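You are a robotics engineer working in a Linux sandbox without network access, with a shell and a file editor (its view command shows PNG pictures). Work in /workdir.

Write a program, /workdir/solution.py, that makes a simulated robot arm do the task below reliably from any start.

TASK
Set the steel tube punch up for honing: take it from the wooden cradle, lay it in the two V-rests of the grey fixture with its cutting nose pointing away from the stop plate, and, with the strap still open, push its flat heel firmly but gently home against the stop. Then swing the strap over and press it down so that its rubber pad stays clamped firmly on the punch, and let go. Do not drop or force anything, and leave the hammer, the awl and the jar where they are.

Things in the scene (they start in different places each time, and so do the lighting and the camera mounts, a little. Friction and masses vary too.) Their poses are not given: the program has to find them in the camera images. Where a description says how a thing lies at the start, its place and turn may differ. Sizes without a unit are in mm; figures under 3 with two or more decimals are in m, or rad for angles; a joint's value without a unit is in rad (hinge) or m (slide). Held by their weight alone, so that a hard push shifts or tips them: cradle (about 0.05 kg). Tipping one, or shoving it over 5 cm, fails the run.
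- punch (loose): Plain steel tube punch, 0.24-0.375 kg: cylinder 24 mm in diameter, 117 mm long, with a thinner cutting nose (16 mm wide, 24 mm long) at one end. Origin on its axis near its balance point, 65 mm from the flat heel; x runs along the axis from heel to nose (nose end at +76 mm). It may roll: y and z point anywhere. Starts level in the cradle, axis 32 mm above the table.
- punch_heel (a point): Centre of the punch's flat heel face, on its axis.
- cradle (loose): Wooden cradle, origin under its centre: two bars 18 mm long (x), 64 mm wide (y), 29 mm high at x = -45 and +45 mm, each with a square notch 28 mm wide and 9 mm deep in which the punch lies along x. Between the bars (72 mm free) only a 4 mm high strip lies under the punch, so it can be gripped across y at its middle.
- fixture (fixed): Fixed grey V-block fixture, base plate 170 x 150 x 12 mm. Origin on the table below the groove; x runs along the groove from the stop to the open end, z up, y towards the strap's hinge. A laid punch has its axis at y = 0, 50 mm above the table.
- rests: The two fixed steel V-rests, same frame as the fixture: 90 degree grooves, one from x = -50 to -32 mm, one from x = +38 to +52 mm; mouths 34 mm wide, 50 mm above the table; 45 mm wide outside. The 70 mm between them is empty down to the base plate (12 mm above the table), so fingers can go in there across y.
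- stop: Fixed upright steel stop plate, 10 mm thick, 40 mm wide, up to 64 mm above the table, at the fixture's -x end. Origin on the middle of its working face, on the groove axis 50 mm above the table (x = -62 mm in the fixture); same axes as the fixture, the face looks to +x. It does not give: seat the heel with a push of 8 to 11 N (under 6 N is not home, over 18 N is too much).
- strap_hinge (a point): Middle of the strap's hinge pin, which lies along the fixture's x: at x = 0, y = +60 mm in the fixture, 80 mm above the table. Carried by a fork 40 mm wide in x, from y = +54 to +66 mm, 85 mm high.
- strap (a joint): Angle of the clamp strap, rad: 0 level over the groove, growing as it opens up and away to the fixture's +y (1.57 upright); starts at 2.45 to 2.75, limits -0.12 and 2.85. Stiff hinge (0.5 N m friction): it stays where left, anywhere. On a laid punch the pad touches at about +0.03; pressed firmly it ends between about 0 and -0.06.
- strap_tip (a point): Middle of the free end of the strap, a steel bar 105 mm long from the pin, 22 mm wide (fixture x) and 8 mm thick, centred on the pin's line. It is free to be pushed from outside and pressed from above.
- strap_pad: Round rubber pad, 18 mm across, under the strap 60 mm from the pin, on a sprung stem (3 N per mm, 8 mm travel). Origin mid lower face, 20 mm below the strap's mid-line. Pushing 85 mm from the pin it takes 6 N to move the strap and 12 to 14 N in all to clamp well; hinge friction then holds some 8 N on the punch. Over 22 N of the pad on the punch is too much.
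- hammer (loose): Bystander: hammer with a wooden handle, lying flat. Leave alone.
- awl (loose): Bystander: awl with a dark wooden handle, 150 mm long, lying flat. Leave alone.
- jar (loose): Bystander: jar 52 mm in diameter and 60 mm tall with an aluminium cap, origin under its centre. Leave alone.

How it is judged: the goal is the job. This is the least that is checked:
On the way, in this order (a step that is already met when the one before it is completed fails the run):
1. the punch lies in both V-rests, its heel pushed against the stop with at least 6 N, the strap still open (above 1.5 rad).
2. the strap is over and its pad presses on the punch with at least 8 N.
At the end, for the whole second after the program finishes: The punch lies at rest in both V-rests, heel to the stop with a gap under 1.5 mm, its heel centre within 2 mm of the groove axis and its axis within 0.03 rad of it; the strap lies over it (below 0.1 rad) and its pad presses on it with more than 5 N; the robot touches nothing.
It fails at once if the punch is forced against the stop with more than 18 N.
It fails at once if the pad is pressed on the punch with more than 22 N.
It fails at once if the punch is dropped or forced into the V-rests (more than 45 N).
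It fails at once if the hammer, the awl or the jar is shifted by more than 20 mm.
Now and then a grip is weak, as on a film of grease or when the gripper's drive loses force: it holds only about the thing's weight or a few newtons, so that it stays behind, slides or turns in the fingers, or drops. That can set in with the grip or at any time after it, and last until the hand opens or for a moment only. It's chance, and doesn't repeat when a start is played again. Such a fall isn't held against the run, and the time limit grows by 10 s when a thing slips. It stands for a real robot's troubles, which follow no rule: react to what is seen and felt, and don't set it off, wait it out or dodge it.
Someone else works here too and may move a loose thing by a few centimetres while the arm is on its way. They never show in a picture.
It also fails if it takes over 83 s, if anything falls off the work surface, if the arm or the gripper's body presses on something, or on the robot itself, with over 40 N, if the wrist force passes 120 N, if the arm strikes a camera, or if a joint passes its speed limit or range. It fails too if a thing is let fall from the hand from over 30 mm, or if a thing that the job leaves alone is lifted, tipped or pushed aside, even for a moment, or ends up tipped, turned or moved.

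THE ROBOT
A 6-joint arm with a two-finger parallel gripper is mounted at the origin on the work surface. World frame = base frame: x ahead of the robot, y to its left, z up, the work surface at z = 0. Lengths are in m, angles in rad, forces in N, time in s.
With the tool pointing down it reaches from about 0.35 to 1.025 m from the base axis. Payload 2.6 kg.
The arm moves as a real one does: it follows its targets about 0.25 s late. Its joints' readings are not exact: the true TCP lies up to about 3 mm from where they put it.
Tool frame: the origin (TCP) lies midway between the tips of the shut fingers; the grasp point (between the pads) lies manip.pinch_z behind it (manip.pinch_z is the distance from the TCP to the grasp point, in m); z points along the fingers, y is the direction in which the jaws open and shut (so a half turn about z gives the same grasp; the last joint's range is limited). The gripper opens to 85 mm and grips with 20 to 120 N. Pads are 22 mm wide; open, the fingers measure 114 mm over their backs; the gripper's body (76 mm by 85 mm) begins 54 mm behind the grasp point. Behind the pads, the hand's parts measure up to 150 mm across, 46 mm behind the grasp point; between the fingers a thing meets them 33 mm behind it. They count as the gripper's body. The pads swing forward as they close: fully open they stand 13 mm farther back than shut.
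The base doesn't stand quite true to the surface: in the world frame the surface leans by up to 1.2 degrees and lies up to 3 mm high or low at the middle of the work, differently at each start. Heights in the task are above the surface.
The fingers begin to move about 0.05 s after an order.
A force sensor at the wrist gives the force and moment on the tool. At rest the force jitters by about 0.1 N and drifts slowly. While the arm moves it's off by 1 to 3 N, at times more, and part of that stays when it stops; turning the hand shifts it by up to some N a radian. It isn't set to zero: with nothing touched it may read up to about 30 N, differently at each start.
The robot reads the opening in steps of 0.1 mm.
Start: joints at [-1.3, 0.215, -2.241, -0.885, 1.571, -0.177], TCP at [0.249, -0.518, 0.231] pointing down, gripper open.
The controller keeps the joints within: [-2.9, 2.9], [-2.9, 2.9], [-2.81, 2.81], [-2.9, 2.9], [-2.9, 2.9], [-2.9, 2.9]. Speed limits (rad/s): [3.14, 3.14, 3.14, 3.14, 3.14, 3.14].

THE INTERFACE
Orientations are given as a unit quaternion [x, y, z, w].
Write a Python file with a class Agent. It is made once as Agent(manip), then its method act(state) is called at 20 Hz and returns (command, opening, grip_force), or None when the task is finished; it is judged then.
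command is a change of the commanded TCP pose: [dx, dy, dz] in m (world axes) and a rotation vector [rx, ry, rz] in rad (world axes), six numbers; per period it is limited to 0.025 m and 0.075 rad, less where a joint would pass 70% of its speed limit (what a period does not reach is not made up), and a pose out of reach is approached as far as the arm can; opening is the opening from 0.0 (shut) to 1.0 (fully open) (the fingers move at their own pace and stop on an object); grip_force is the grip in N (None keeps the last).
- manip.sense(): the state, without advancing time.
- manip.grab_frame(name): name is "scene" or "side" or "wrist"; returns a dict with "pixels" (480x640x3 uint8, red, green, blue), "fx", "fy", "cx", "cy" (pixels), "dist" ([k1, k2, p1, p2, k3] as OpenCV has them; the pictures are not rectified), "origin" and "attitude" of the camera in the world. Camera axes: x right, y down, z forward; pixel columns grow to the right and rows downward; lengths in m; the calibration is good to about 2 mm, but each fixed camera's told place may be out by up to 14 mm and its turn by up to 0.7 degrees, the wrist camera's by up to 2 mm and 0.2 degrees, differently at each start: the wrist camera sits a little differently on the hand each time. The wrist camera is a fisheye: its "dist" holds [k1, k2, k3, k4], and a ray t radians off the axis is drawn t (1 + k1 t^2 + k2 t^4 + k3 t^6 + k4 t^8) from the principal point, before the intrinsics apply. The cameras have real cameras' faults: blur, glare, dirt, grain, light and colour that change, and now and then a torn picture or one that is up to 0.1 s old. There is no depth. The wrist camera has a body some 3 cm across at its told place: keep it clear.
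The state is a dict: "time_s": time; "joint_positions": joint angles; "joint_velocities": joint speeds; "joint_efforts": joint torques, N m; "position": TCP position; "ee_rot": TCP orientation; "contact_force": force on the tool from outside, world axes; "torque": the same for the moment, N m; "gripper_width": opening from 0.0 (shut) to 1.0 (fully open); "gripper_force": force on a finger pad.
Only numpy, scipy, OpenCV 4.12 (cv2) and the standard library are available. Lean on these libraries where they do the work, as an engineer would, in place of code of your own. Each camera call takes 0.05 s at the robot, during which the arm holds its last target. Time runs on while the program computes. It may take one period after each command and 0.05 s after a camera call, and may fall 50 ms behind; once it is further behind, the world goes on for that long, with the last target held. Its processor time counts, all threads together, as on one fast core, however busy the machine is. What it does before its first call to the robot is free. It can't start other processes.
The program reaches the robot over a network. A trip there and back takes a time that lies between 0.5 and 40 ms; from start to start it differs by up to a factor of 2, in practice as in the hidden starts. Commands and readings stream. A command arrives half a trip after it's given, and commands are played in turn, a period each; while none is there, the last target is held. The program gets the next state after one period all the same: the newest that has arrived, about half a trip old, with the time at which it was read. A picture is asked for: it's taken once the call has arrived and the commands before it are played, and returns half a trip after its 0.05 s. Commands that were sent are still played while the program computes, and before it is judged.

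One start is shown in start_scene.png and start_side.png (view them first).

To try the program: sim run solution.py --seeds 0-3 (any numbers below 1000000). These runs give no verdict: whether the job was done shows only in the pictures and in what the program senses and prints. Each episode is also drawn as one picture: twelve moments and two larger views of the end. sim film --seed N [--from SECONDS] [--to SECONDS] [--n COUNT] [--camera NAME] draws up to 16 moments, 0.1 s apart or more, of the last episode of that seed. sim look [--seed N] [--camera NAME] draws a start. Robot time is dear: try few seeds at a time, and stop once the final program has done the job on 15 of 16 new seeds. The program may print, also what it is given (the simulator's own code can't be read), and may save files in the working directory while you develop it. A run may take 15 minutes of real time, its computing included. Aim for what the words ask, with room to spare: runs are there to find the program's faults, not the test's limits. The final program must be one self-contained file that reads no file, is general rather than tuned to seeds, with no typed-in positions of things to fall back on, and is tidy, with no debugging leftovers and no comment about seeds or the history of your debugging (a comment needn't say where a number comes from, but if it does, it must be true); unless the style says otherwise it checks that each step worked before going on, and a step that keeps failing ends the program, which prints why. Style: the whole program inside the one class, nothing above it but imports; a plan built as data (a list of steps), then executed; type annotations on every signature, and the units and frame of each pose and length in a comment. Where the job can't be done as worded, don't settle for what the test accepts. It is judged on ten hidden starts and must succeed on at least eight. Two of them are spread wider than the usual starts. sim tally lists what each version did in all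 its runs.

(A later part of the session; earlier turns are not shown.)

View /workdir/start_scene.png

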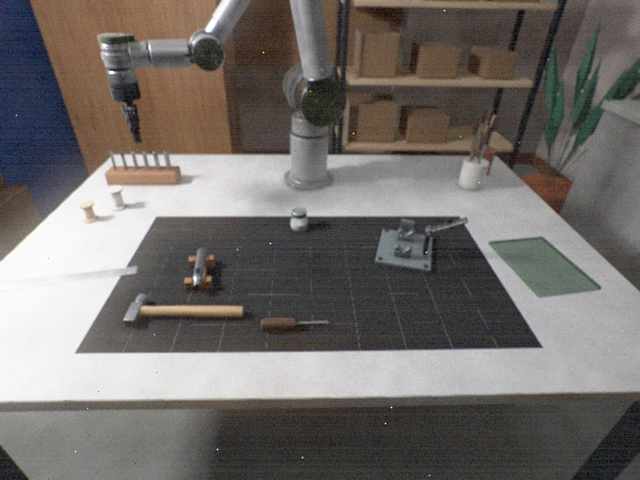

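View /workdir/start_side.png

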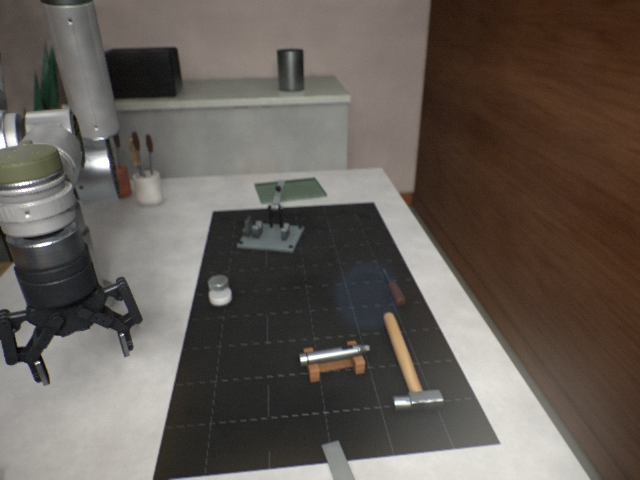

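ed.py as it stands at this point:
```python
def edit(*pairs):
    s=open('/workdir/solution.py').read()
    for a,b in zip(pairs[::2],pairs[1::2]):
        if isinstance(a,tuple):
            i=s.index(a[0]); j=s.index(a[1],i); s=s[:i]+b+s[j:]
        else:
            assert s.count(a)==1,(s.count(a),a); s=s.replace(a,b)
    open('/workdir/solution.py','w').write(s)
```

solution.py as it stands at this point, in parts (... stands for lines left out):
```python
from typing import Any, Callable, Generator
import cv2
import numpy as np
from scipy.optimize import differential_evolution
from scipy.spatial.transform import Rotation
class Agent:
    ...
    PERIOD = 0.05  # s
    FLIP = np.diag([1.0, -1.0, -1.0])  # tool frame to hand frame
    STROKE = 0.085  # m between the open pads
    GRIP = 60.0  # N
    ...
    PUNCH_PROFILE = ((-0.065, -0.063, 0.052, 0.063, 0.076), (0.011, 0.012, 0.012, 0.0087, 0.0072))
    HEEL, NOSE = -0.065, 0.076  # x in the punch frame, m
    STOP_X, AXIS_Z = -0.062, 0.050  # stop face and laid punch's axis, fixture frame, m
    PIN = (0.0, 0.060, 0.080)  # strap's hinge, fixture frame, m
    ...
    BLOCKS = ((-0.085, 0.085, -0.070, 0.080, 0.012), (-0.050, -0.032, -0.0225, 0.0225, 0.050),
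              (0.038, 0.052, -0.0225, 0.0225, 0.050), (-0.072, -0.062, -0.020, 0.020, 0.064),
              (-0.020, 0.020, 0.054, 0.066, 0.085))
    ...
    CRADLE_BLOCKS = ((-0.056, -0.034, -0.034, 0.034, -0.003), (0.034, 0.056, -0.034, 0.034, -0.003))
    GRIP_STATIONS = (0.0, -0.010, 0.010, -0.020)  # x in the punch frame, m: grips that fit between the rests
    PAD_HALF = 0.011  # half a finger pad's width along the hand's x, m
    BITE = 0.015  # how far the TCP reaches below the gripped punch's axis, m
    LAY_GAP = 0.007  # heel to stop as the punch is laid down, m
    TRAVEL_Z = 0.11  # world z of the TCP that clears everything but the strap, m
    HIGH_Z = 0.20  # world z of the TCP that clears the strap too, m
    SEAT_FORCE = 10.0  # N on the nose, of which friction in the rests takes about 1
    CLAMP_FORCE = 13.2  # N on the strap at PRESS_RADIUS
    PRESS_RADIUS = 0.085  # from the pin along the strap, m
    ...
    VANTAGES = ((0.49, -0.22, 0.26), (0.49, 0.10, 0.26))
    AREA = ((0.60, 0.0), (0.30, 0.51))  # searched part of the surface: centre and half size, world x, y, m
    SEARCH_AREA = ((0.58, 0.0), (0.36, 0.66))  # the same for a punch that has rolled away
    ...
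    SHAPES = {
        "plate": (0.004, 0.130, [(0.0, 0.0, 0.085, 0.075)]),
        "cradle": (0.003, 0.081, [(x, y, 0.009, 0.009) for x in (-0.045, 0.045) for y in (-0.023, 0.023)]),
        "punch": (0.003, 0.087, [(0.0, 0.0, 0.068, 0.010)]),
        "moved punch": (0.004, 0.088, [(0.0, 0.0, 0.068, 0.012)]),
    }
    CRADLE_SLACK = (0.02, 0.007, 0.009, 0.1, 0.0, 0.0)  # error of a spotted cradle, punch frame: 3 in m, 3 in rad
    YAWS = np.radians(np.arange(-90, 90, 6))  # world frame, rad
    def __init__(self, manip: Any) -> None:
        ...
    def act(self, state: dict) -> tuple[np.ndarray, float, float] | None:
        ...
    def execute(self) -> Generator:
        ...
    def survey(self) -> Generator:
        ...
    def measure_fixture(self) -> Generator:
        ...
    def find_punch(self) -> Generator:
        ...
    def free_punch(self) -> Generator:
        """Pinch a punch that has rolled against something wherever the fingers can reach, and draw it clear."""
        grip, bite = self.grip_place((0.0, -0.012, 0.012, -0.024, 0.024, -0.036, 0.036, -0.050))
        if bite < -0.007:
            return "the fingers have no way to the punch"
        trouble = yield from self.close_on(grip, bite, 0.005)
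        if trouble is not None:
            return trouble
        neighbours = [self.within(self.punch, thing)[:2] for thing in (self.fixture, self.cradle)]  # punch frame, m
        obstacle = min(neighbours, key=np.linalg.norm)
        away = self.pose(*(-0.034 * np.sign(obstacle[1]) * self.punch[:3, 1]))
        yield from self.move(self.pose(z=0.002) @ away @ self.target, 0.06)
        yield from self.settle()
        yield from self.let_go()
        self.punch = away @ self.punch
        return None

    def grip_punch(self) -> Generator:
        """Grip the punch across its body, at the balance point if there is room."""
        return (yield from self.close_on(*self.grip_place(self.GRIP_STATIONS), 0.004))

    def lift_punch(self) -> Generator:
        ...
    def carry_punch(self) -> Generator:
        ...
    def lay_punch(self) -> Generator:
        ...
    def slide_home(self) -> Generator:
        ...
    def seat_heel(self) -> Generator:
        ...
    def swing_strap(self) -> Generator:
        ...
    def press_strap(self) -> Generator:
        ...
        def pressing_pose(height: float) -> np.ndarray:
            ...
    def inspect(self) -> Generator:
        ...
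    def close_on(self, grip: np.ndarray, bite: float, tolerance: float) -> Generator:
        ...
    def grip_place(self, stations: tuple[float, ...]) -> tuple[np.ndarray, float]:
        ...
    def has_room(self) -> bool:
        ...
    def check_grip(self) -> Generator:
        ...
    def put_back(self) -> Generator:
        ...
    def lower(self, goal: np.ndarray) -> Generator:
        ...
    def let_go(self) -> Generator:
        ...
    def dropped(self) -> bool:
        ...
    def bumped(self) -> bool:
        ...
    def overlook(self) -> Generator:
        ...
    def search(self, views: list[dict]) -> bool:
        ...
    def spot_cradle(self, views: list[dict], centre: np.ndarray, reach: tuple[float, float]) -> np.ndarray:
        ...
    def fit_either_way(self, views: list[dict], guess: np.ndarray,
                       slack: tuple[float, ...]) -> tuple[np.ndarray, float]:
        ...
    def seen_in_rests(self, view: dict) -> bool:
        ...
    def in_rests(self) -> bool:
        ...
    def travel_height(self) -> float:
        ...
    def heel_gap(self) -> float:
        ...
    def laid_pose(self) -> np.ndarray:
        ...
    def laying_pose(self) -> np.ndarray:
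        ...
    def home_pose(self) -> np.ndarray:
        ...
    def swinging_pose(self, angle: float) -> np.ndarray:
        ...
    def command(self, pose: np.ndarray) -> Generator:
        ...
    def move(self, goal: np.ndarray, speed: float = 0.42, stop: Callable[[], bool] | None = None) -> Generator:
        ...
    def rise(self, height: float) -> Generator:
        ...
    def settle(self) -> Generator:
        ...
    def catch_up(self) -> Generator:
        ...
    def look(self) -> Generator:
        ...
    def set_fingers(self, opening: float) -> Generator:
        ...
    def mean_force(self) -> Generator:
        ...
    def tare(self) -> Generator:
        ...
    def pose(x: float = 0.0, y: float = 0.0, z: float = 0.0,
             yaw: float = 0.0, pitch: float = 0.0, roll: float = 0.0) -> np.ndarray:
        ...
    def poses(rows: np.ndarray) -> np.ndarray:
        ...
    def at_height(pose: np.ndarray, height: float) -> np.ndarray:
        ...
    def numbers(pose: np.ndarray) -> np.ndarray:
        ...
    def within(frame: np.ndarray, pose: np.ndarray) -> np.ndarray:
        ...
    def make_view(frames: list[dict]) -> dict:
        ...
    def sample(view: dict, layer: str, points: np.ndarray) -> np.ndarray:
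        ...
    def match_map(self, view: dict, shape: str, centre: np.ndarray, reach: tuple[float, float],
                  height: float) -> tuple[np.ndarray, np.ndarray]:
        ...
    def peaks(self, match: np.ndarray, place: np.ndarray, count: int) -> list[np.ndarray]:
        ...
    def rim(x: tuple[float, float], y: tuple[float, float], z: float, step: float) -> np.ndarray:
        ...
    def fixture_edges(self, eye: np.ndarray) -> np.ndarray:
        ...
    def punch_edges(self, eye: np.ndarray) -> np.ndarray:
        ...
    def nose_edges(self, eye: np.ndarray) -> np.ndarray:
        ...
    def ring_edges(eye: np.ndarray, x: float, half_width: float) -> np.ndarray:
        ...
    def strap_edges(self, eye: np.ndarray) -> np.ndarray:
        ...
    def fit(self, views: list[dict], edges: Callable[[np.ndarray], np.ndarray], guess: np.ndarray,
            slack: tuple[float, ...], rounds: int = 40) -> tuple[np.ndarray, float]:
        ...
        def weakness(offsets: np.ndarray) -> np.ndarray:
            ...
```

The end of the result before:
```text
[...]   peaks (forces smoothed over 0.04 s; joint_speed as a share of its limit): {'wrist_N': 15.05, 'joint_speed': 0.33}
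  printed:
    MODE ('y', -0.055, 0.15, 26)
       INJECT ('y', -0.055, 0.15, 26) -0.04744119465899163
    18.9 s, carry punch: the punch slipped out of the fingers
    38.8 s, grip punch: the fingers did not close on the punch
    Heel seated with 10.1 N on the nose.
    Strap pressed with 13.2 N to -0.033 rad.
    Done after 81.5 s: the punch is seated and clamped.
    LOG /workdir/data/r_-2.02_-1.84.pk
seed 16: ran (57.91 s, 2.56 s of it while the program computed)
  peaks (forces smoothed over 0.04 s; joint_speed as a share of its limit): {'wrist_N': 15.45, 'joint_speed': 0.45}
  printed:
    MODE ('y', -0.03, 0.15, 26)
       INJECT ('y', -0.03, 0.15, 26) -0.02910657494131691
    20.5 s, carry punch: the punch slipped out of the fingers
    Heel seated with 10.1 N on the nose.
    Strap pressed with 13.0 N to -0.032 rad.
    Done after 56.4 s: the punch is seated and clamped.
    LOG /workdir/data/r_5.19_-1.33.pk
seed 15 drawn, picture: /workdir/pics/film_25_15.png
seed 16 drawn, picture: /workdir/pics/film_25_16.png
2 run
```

```bash
cd /workdir; f=data/r_-2.02_-1.84.pk; python3 show.py $f 10; python3 show.py $f t 27 39 5
```

View /workdir/m.png

```text
27.02 find_p cmd [ -41.23 -331.83  115.75] at [ -40.19 -330.67  116.42] F [-0.1  0.1 -0.4] w 42.0 g 0
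27.43 free_p cmd [ -37.06 -331.42  111.23] at [ -40.83 -331.23  115.85] F [-0.3  0.1 -0. ] w 42.0 g 0
27.68 free_p cmd [  -4.72 -328.2    76.18] at [ -38.3  -331.25  109.51] F [-1.4 -0.2 -0.1] w 42.0 g 0
27.93 free_p cmd [  23.14 -325.43   45.98] at [ -11.03 -329.94   80.7 ] F [-0.3  0.3 -0.8] w 42.0 g 0
28.18 free_p cmd [  24.25 -325.32   44.78] at [  13.98 -327.11   50.68] F [-0.8 -0.1 -1.1] w 42.0 g 0
28.43 free_p cmd [  24.25 -325.32   44.78] at [  22.54 -325.43   45.61] F [-0.1 -0.2 -0.3] w 42.0 g 0
28.68 free_p cmd [  24.25 -325.32   44.78] at [  24.25 -324.82   45.13] F [-0.5  0.   0.1] w 42.0 g 0
29.10 free_p cmd [  24.25 -325.32   44.78] at [  24.54 -324.72   44.82] F [-0.6 -0.3 -0.1] w 42.0 g 0
29.35 free_p cmd [  24.16 -325.37   41.45] at [  24.54 -324.69   44.66] F [-0.1 -0.1 -0.2] w 42.0 g 0
29.60 free_p cmd [  23.96 -325.5    33.52] at [  24.63 -324.77   41.8 ] F [-0.2  0.   0.1] w 42.0 g 0
29.85 free_p cmd [  23.71 -325.65   24.04] at [  24.38 -324.74   34.46] F [ 0.4 -0.   0. ] w 42.0 g 0
30.10 free_p cmd [  23.51 -325.78   16.11] at [  24.13 -324.75   25.36] F [ 0.6  0.5 -0.1] w 42.0 g 0
30.35 free_p cmd [  23.42 -325.83   12.78] at [  23.89 -324.74   17.4 ] F [0.3 0.3 0.2] w 42.0 g 0
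30.60 free_p cmd [  23.43 -325.84   11.74] at [  23.83 -324.73   13.53] F [ 0.  -0.1  0.1] w 42.0 g 0
30.85 free_p cmd [  23.45 -325.87    9.26] at [  23.98 -324.64   12.06] F [ 0.   0.2 -0. ] w 42.0 g 0
31.10 free_p cmd [  23.47 -325.9     6.3 ] at [  23.94 -324.63    9.64] F [0.3 0.6 0. ] w 42.0 g 0
31.35 free_p cmd [  23.49 -325.93    3.82] at [  23.85 -324.96    6.73] F [0.2 0.2 0.4] w 42.0 g 0
31.60 free_p cmd [  23.5  -325.94    2.78] at [  23.83 -325.21    4.24] F [0.3 0.2 0.1] w 42.0 g 0
31.85 free_p cmd [  23.5  -325.94    2.78] at [  23.84 -325.25    3.03] F [0.2 0.3 0.3] w 42.0 g 0
32.10 free_p cmd [  23.5  -325.94    2.78] at [  23.87 -325.27    2.86] F [0.  0.3 0.2] w 42.0 g 0
32.35 free_p cmd [  23.5  -325.94    2.78] at [  23.87 -325.25    2.83] F [ 0.1  0.  -0. ] w 36.1 g 0
32.60 free_p cmd [  23.56 -324.77    2.84] at [  24.23 -325.42    3.19] F [-0.1 -0.1  3.4] w 21.6 g 60
32.85 free_p cmd [  24.14 -314.52    3.33] at [  24.24 -325.41    3.19] F [ 0.2 -0.3  2.7] w 21.6 g 60
33.10 free_p cmd [  24.92 -300.78    4.  ] at [  25.37 -316.89    3.23] F [-0.7 -2.   4.1] w 21.6 g 60
33.35 free_p cmd [  25.4  -292.28    4.41] at [  26.72 -303.21    3.29] F [ 0.2 -2.2  6.5] w 21.6 g 61
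33.60 free_p cmd [  25.41 -291.97    4.43] at [  27.09 -294.25    3.31] F [-0.3 -2.4  9.5] w 21.6 g 61
33.85 free_p cmd [  25.41 -291.97    4.43] at [  27.15 -292.26    3.3 ] F [-0.2 -2.7  9.7] w 21.6 g 61
34.10 free_p cmd [  25.41 -291.97    4.43] at [  25.67 -291.      2.05] F [-0.2 -0.7 -0.5] w 26.3 g 0
34.35 free_p cmd [  25.41 -291.97    4.43] at [  25.8  -291.05    3.76] F [ 0.1 -0.1  0.1] w 40.0 g 0
34.60 grip_p cmd [  11.28 -290.94   25.88] at [  25.29 -290.96    5.55] F [ 0.4 -0.4 -0.1] w 40.0 g 0
34.85 grip_p cmd [   1.18 -290.21   41.23] at [  13.79 -288.73   23.5 ] F [0.5 0.3 0.5] w 40.0 g 0
35.10 grip_p cmd [   1.18 -290.21   41.23] at [   4.2  -289.22   39.16] F [ 0.1 -0.1 -0.2] w 40.0 g 0
35.35 grip_p cmd [   1.18 -290.21   41.23] at [   1.85 -289.53   40.72] F [-0.2 -0.3 -0.3] w 40.0 g 0
35.76 grip_p cmd [   1.18 -290.21   41.23] at [   1.53 -289.52   41.17] F [ 0.   0.1 -0.3] w 40.0 g 0
36.01 grip_p cmd [   3.44 -288.23   44.93] at [   1.43 -289.5    41.2 ] F [0.  0.1 0.2] w 40.0 g 0
36.26 grip_p cmd [   3.45 -288.24   43.89] at [   1.7  -289.48   43.8 ] F [-0.1 -0.4  0.5] w 40.0 g 0
36.51 grip_p cmd [   3.47 -288.26   41.41] at [   2.79 -288.12   44.25] F [-0.4 -0.5 -0. ] w 40.0 g 0
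36.76 grip_p cmd [   3.49 -288.3    38.45] at [   3.62 -287.61   42.57] F [-0.2 -0.2  0.3] w 40.0 g 0
37.01 grip_p cmd [   3.51 -288.32   35.97] at [   3.71 -287.54   38.96] F [-0.4 -0.2  0.1] w 40.0 g 0
37.26 grip_p cmd [   3.52 -288.33   34.93] at [   3.78 -287.56   36.33] F [ 0.2 -0.2 -0. ] w 40.0 g 0
37.51 grip_p cmd [   3.52 -288.33   34.93] at [   3.78 -287.72   35.14] F [0.2 0.1 0.2] w 40.0 g 0
37.76 grip_p cmd [   3.52 -288.33   34.93] at [   3.85 -287.74   35.  ] F [0.2 0.2 0.3] w 40.0 g 0
38.01 grip_p cmd [   3.52 -288.33   34.93] at [   3.85 -287.74   34.97] F [ 0.1 -0.1 -0. ] w 34.1 g 0
38.26 grip_p cmd [   3.52 -288.33   34.93] at [   3.83 -287.75   34.94] F [-0. -0.  0.] w 0.2 g 0
38.51 grip_p cmd [   3.52 -288.33   34.93] at [   3.84 -287.75   34.95] F [-0.  -0.1  0.1] w 13.3 g 0
38.76 grip_p cmd [   3.52 -288.33   34.93] at [   3.83 -287.75   34.94] F [0.1 0.1 0.1] w 42.0 g 0
```

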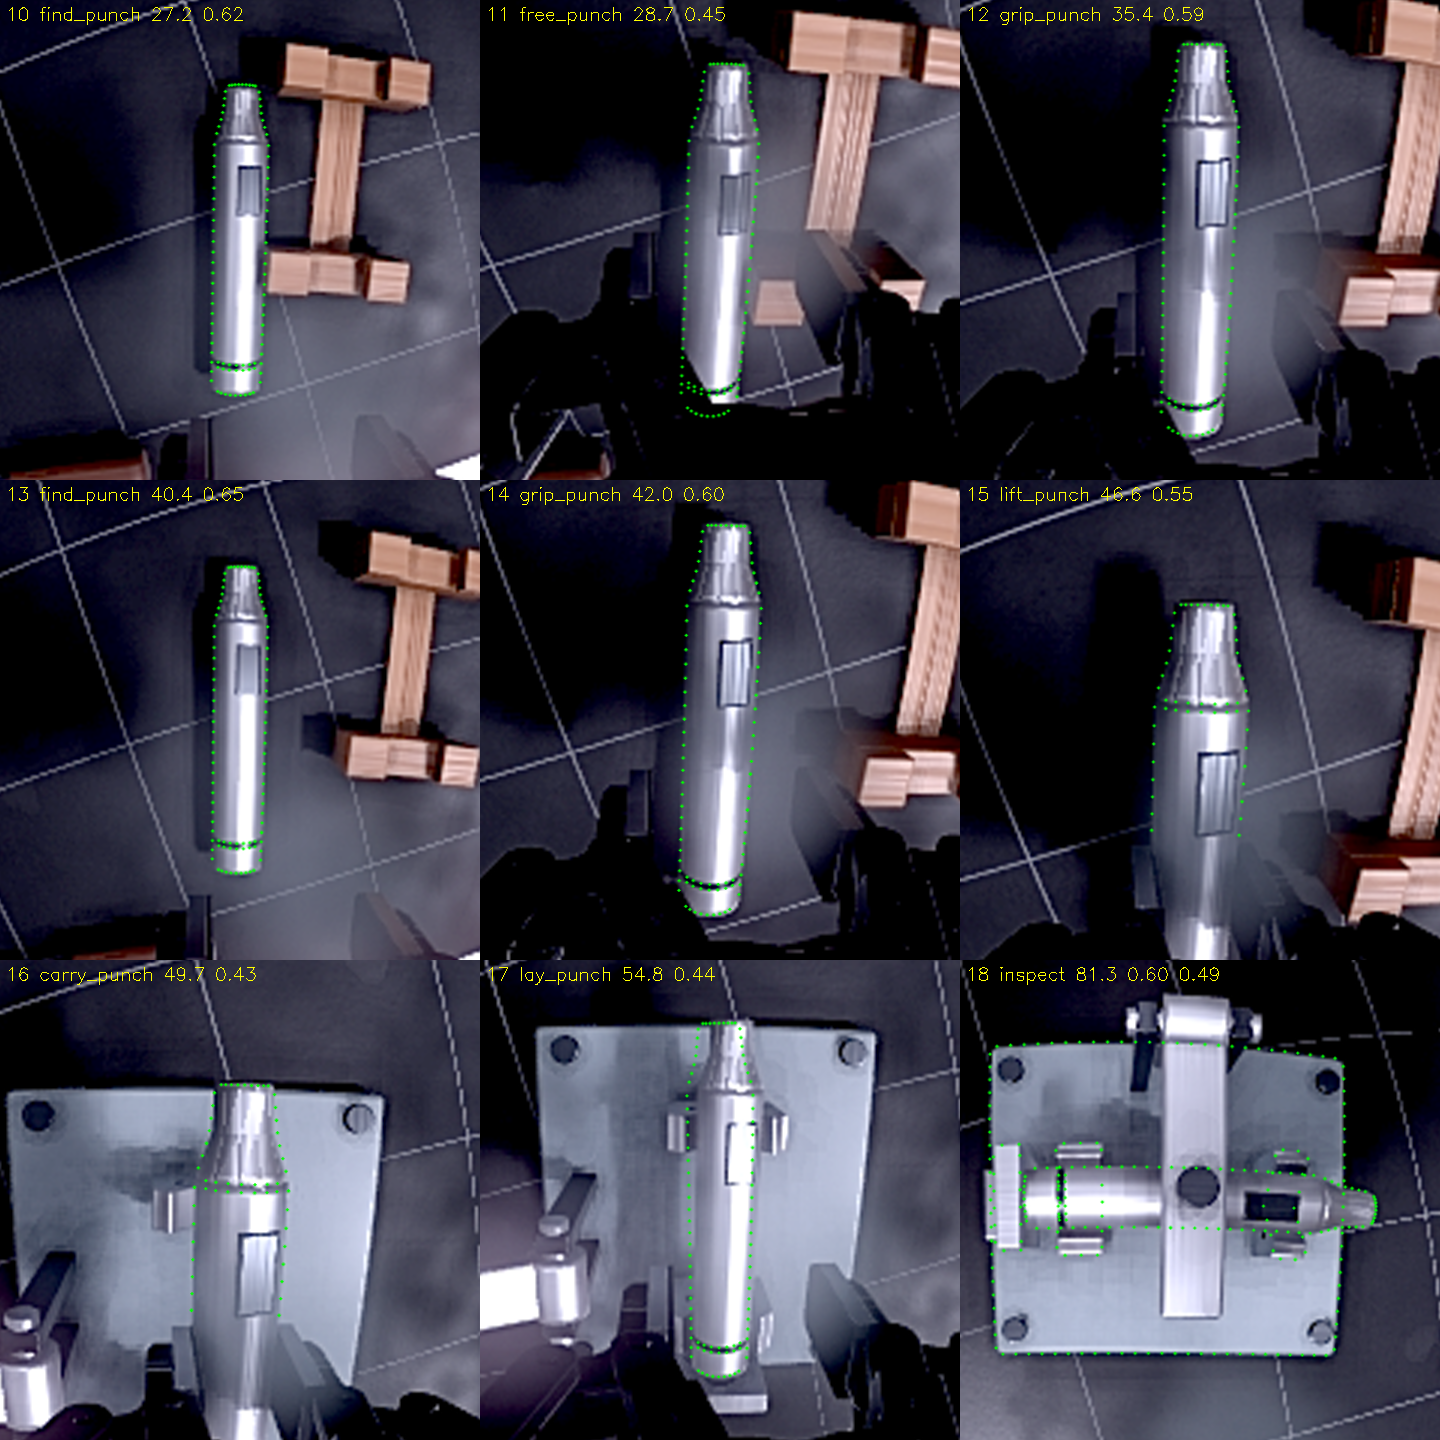

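```bash
cd /workdir; python3 - <<'E'
from ed import edit
edit('''        return (yield from self.close_on(*self.grip_place(self.GRIP_STATIONS), 0.004))
''','''        grip, bite = self.grip_place(self.GRIP_STATIONS)
        return (yield from self.close_on(grip, max(bite, 0.008), 0.004))
''','-0.034 * np.sign','-0.040 * np.sign','self.pose(z=0.002) @ away','self.pose(z=0.004) @ away')
E
sim run solution.py --seeds 100-105
```

```text
seed 100: ran (51.48 s, 1.32 s of it while the program computed)
  peaks (forces smoothed over 0.04 s; joint_speed as a share of its limit): {'wrist_N': 15.4, 'joint_speed': 0.35}
  printed:
    Heel seated with 9.5 N on the nose.
    Strap pressed with 13.2 N to -0.030 rad.
    Done after 50.2 s: the punch is seated and clamped.
seed 101: ran (53.14 s, 1.29 s of it while the program computed)
  peaks (forces smoothed over 0.04 s; joint_speed as a share of its limit): {'wrist_N': 15.66, 'joint_speed': 0.25}
  printed:
    Heel seated with 9.9 N on the nose.
    Strap pressed with 13.1 N to -0.036 rad.
    Done after 51.8 s: the punch is seated and clamped.
seed 102: ran (51.09 s, 1.38 s of it while the program computed)
  peaks (forces smoothed over 0.04 s; joint_speed as a share of its limit): {'wrist_N': 12.28, 'joint_speed': 0.49}
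  printed:
    Heel seated with 10.3 N on the nose.
    Strap pressed with 13.1 N to 0.009 rad.
    Done after 49.8 s: the punch is seated and clamped.
seed 103: ran (50.28 s, 1.23 s of it while the program computed)
  peaks (forces smoothed over 0.04 s; joint_speed as a share of its limit): {'wrist_N': 15.81, 'joint_speed': 0.28}
  printed:
    Heel seated with 10.6 N on the nose.
    Strap pressed with 13.1 N to -0.016 rad.
    Done after 49.0 s: the punch is seated and clamped.
seed 104: ran (51.44 s, 1.03 s of it while the program computed)
  peaks (forces smoothed over 0.04 s; joint_speed as a share of its limit): {'wrist_N': 15.58, 'joint_speed': 0.32}
  printed:
    Heel seated with 10.0 N on the nose.
    Strap pressed with 13.2 N to -0.033 rad.
    Done after 50.1 s: the punch is seated and clamped.
seed 105: ran (53.12 s, 1.57 s of it while the program computed)
  peaks (forces smoothed over 0.04 s; joint_speed as a share of its limit): {'wrist_N': 15.26, 'joint_speed': 0.32}
  printed:
    Heel seated with 10.1 N on the nose.
    Strap pressed with 12.9 N to -0.030 rad.
    Done after 51.8 s: the punch is seated and clamped.
seed 100 drawn, picture: /workdir/pics/film_31_100.png
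seed 101 drawn, picture: /workdir/pics/film_31_101.png
seed 102 drawn, picture: /workdir/pics/film_31_102.png
seed 103 drawn, picture: /workdir/pics/film_31_103.png
seed 104 drawn, picture: /workdir/pics/film_31_104.png
seed 105 drawn, picture: /workdir/pics/film_31_105.png
6 run
```

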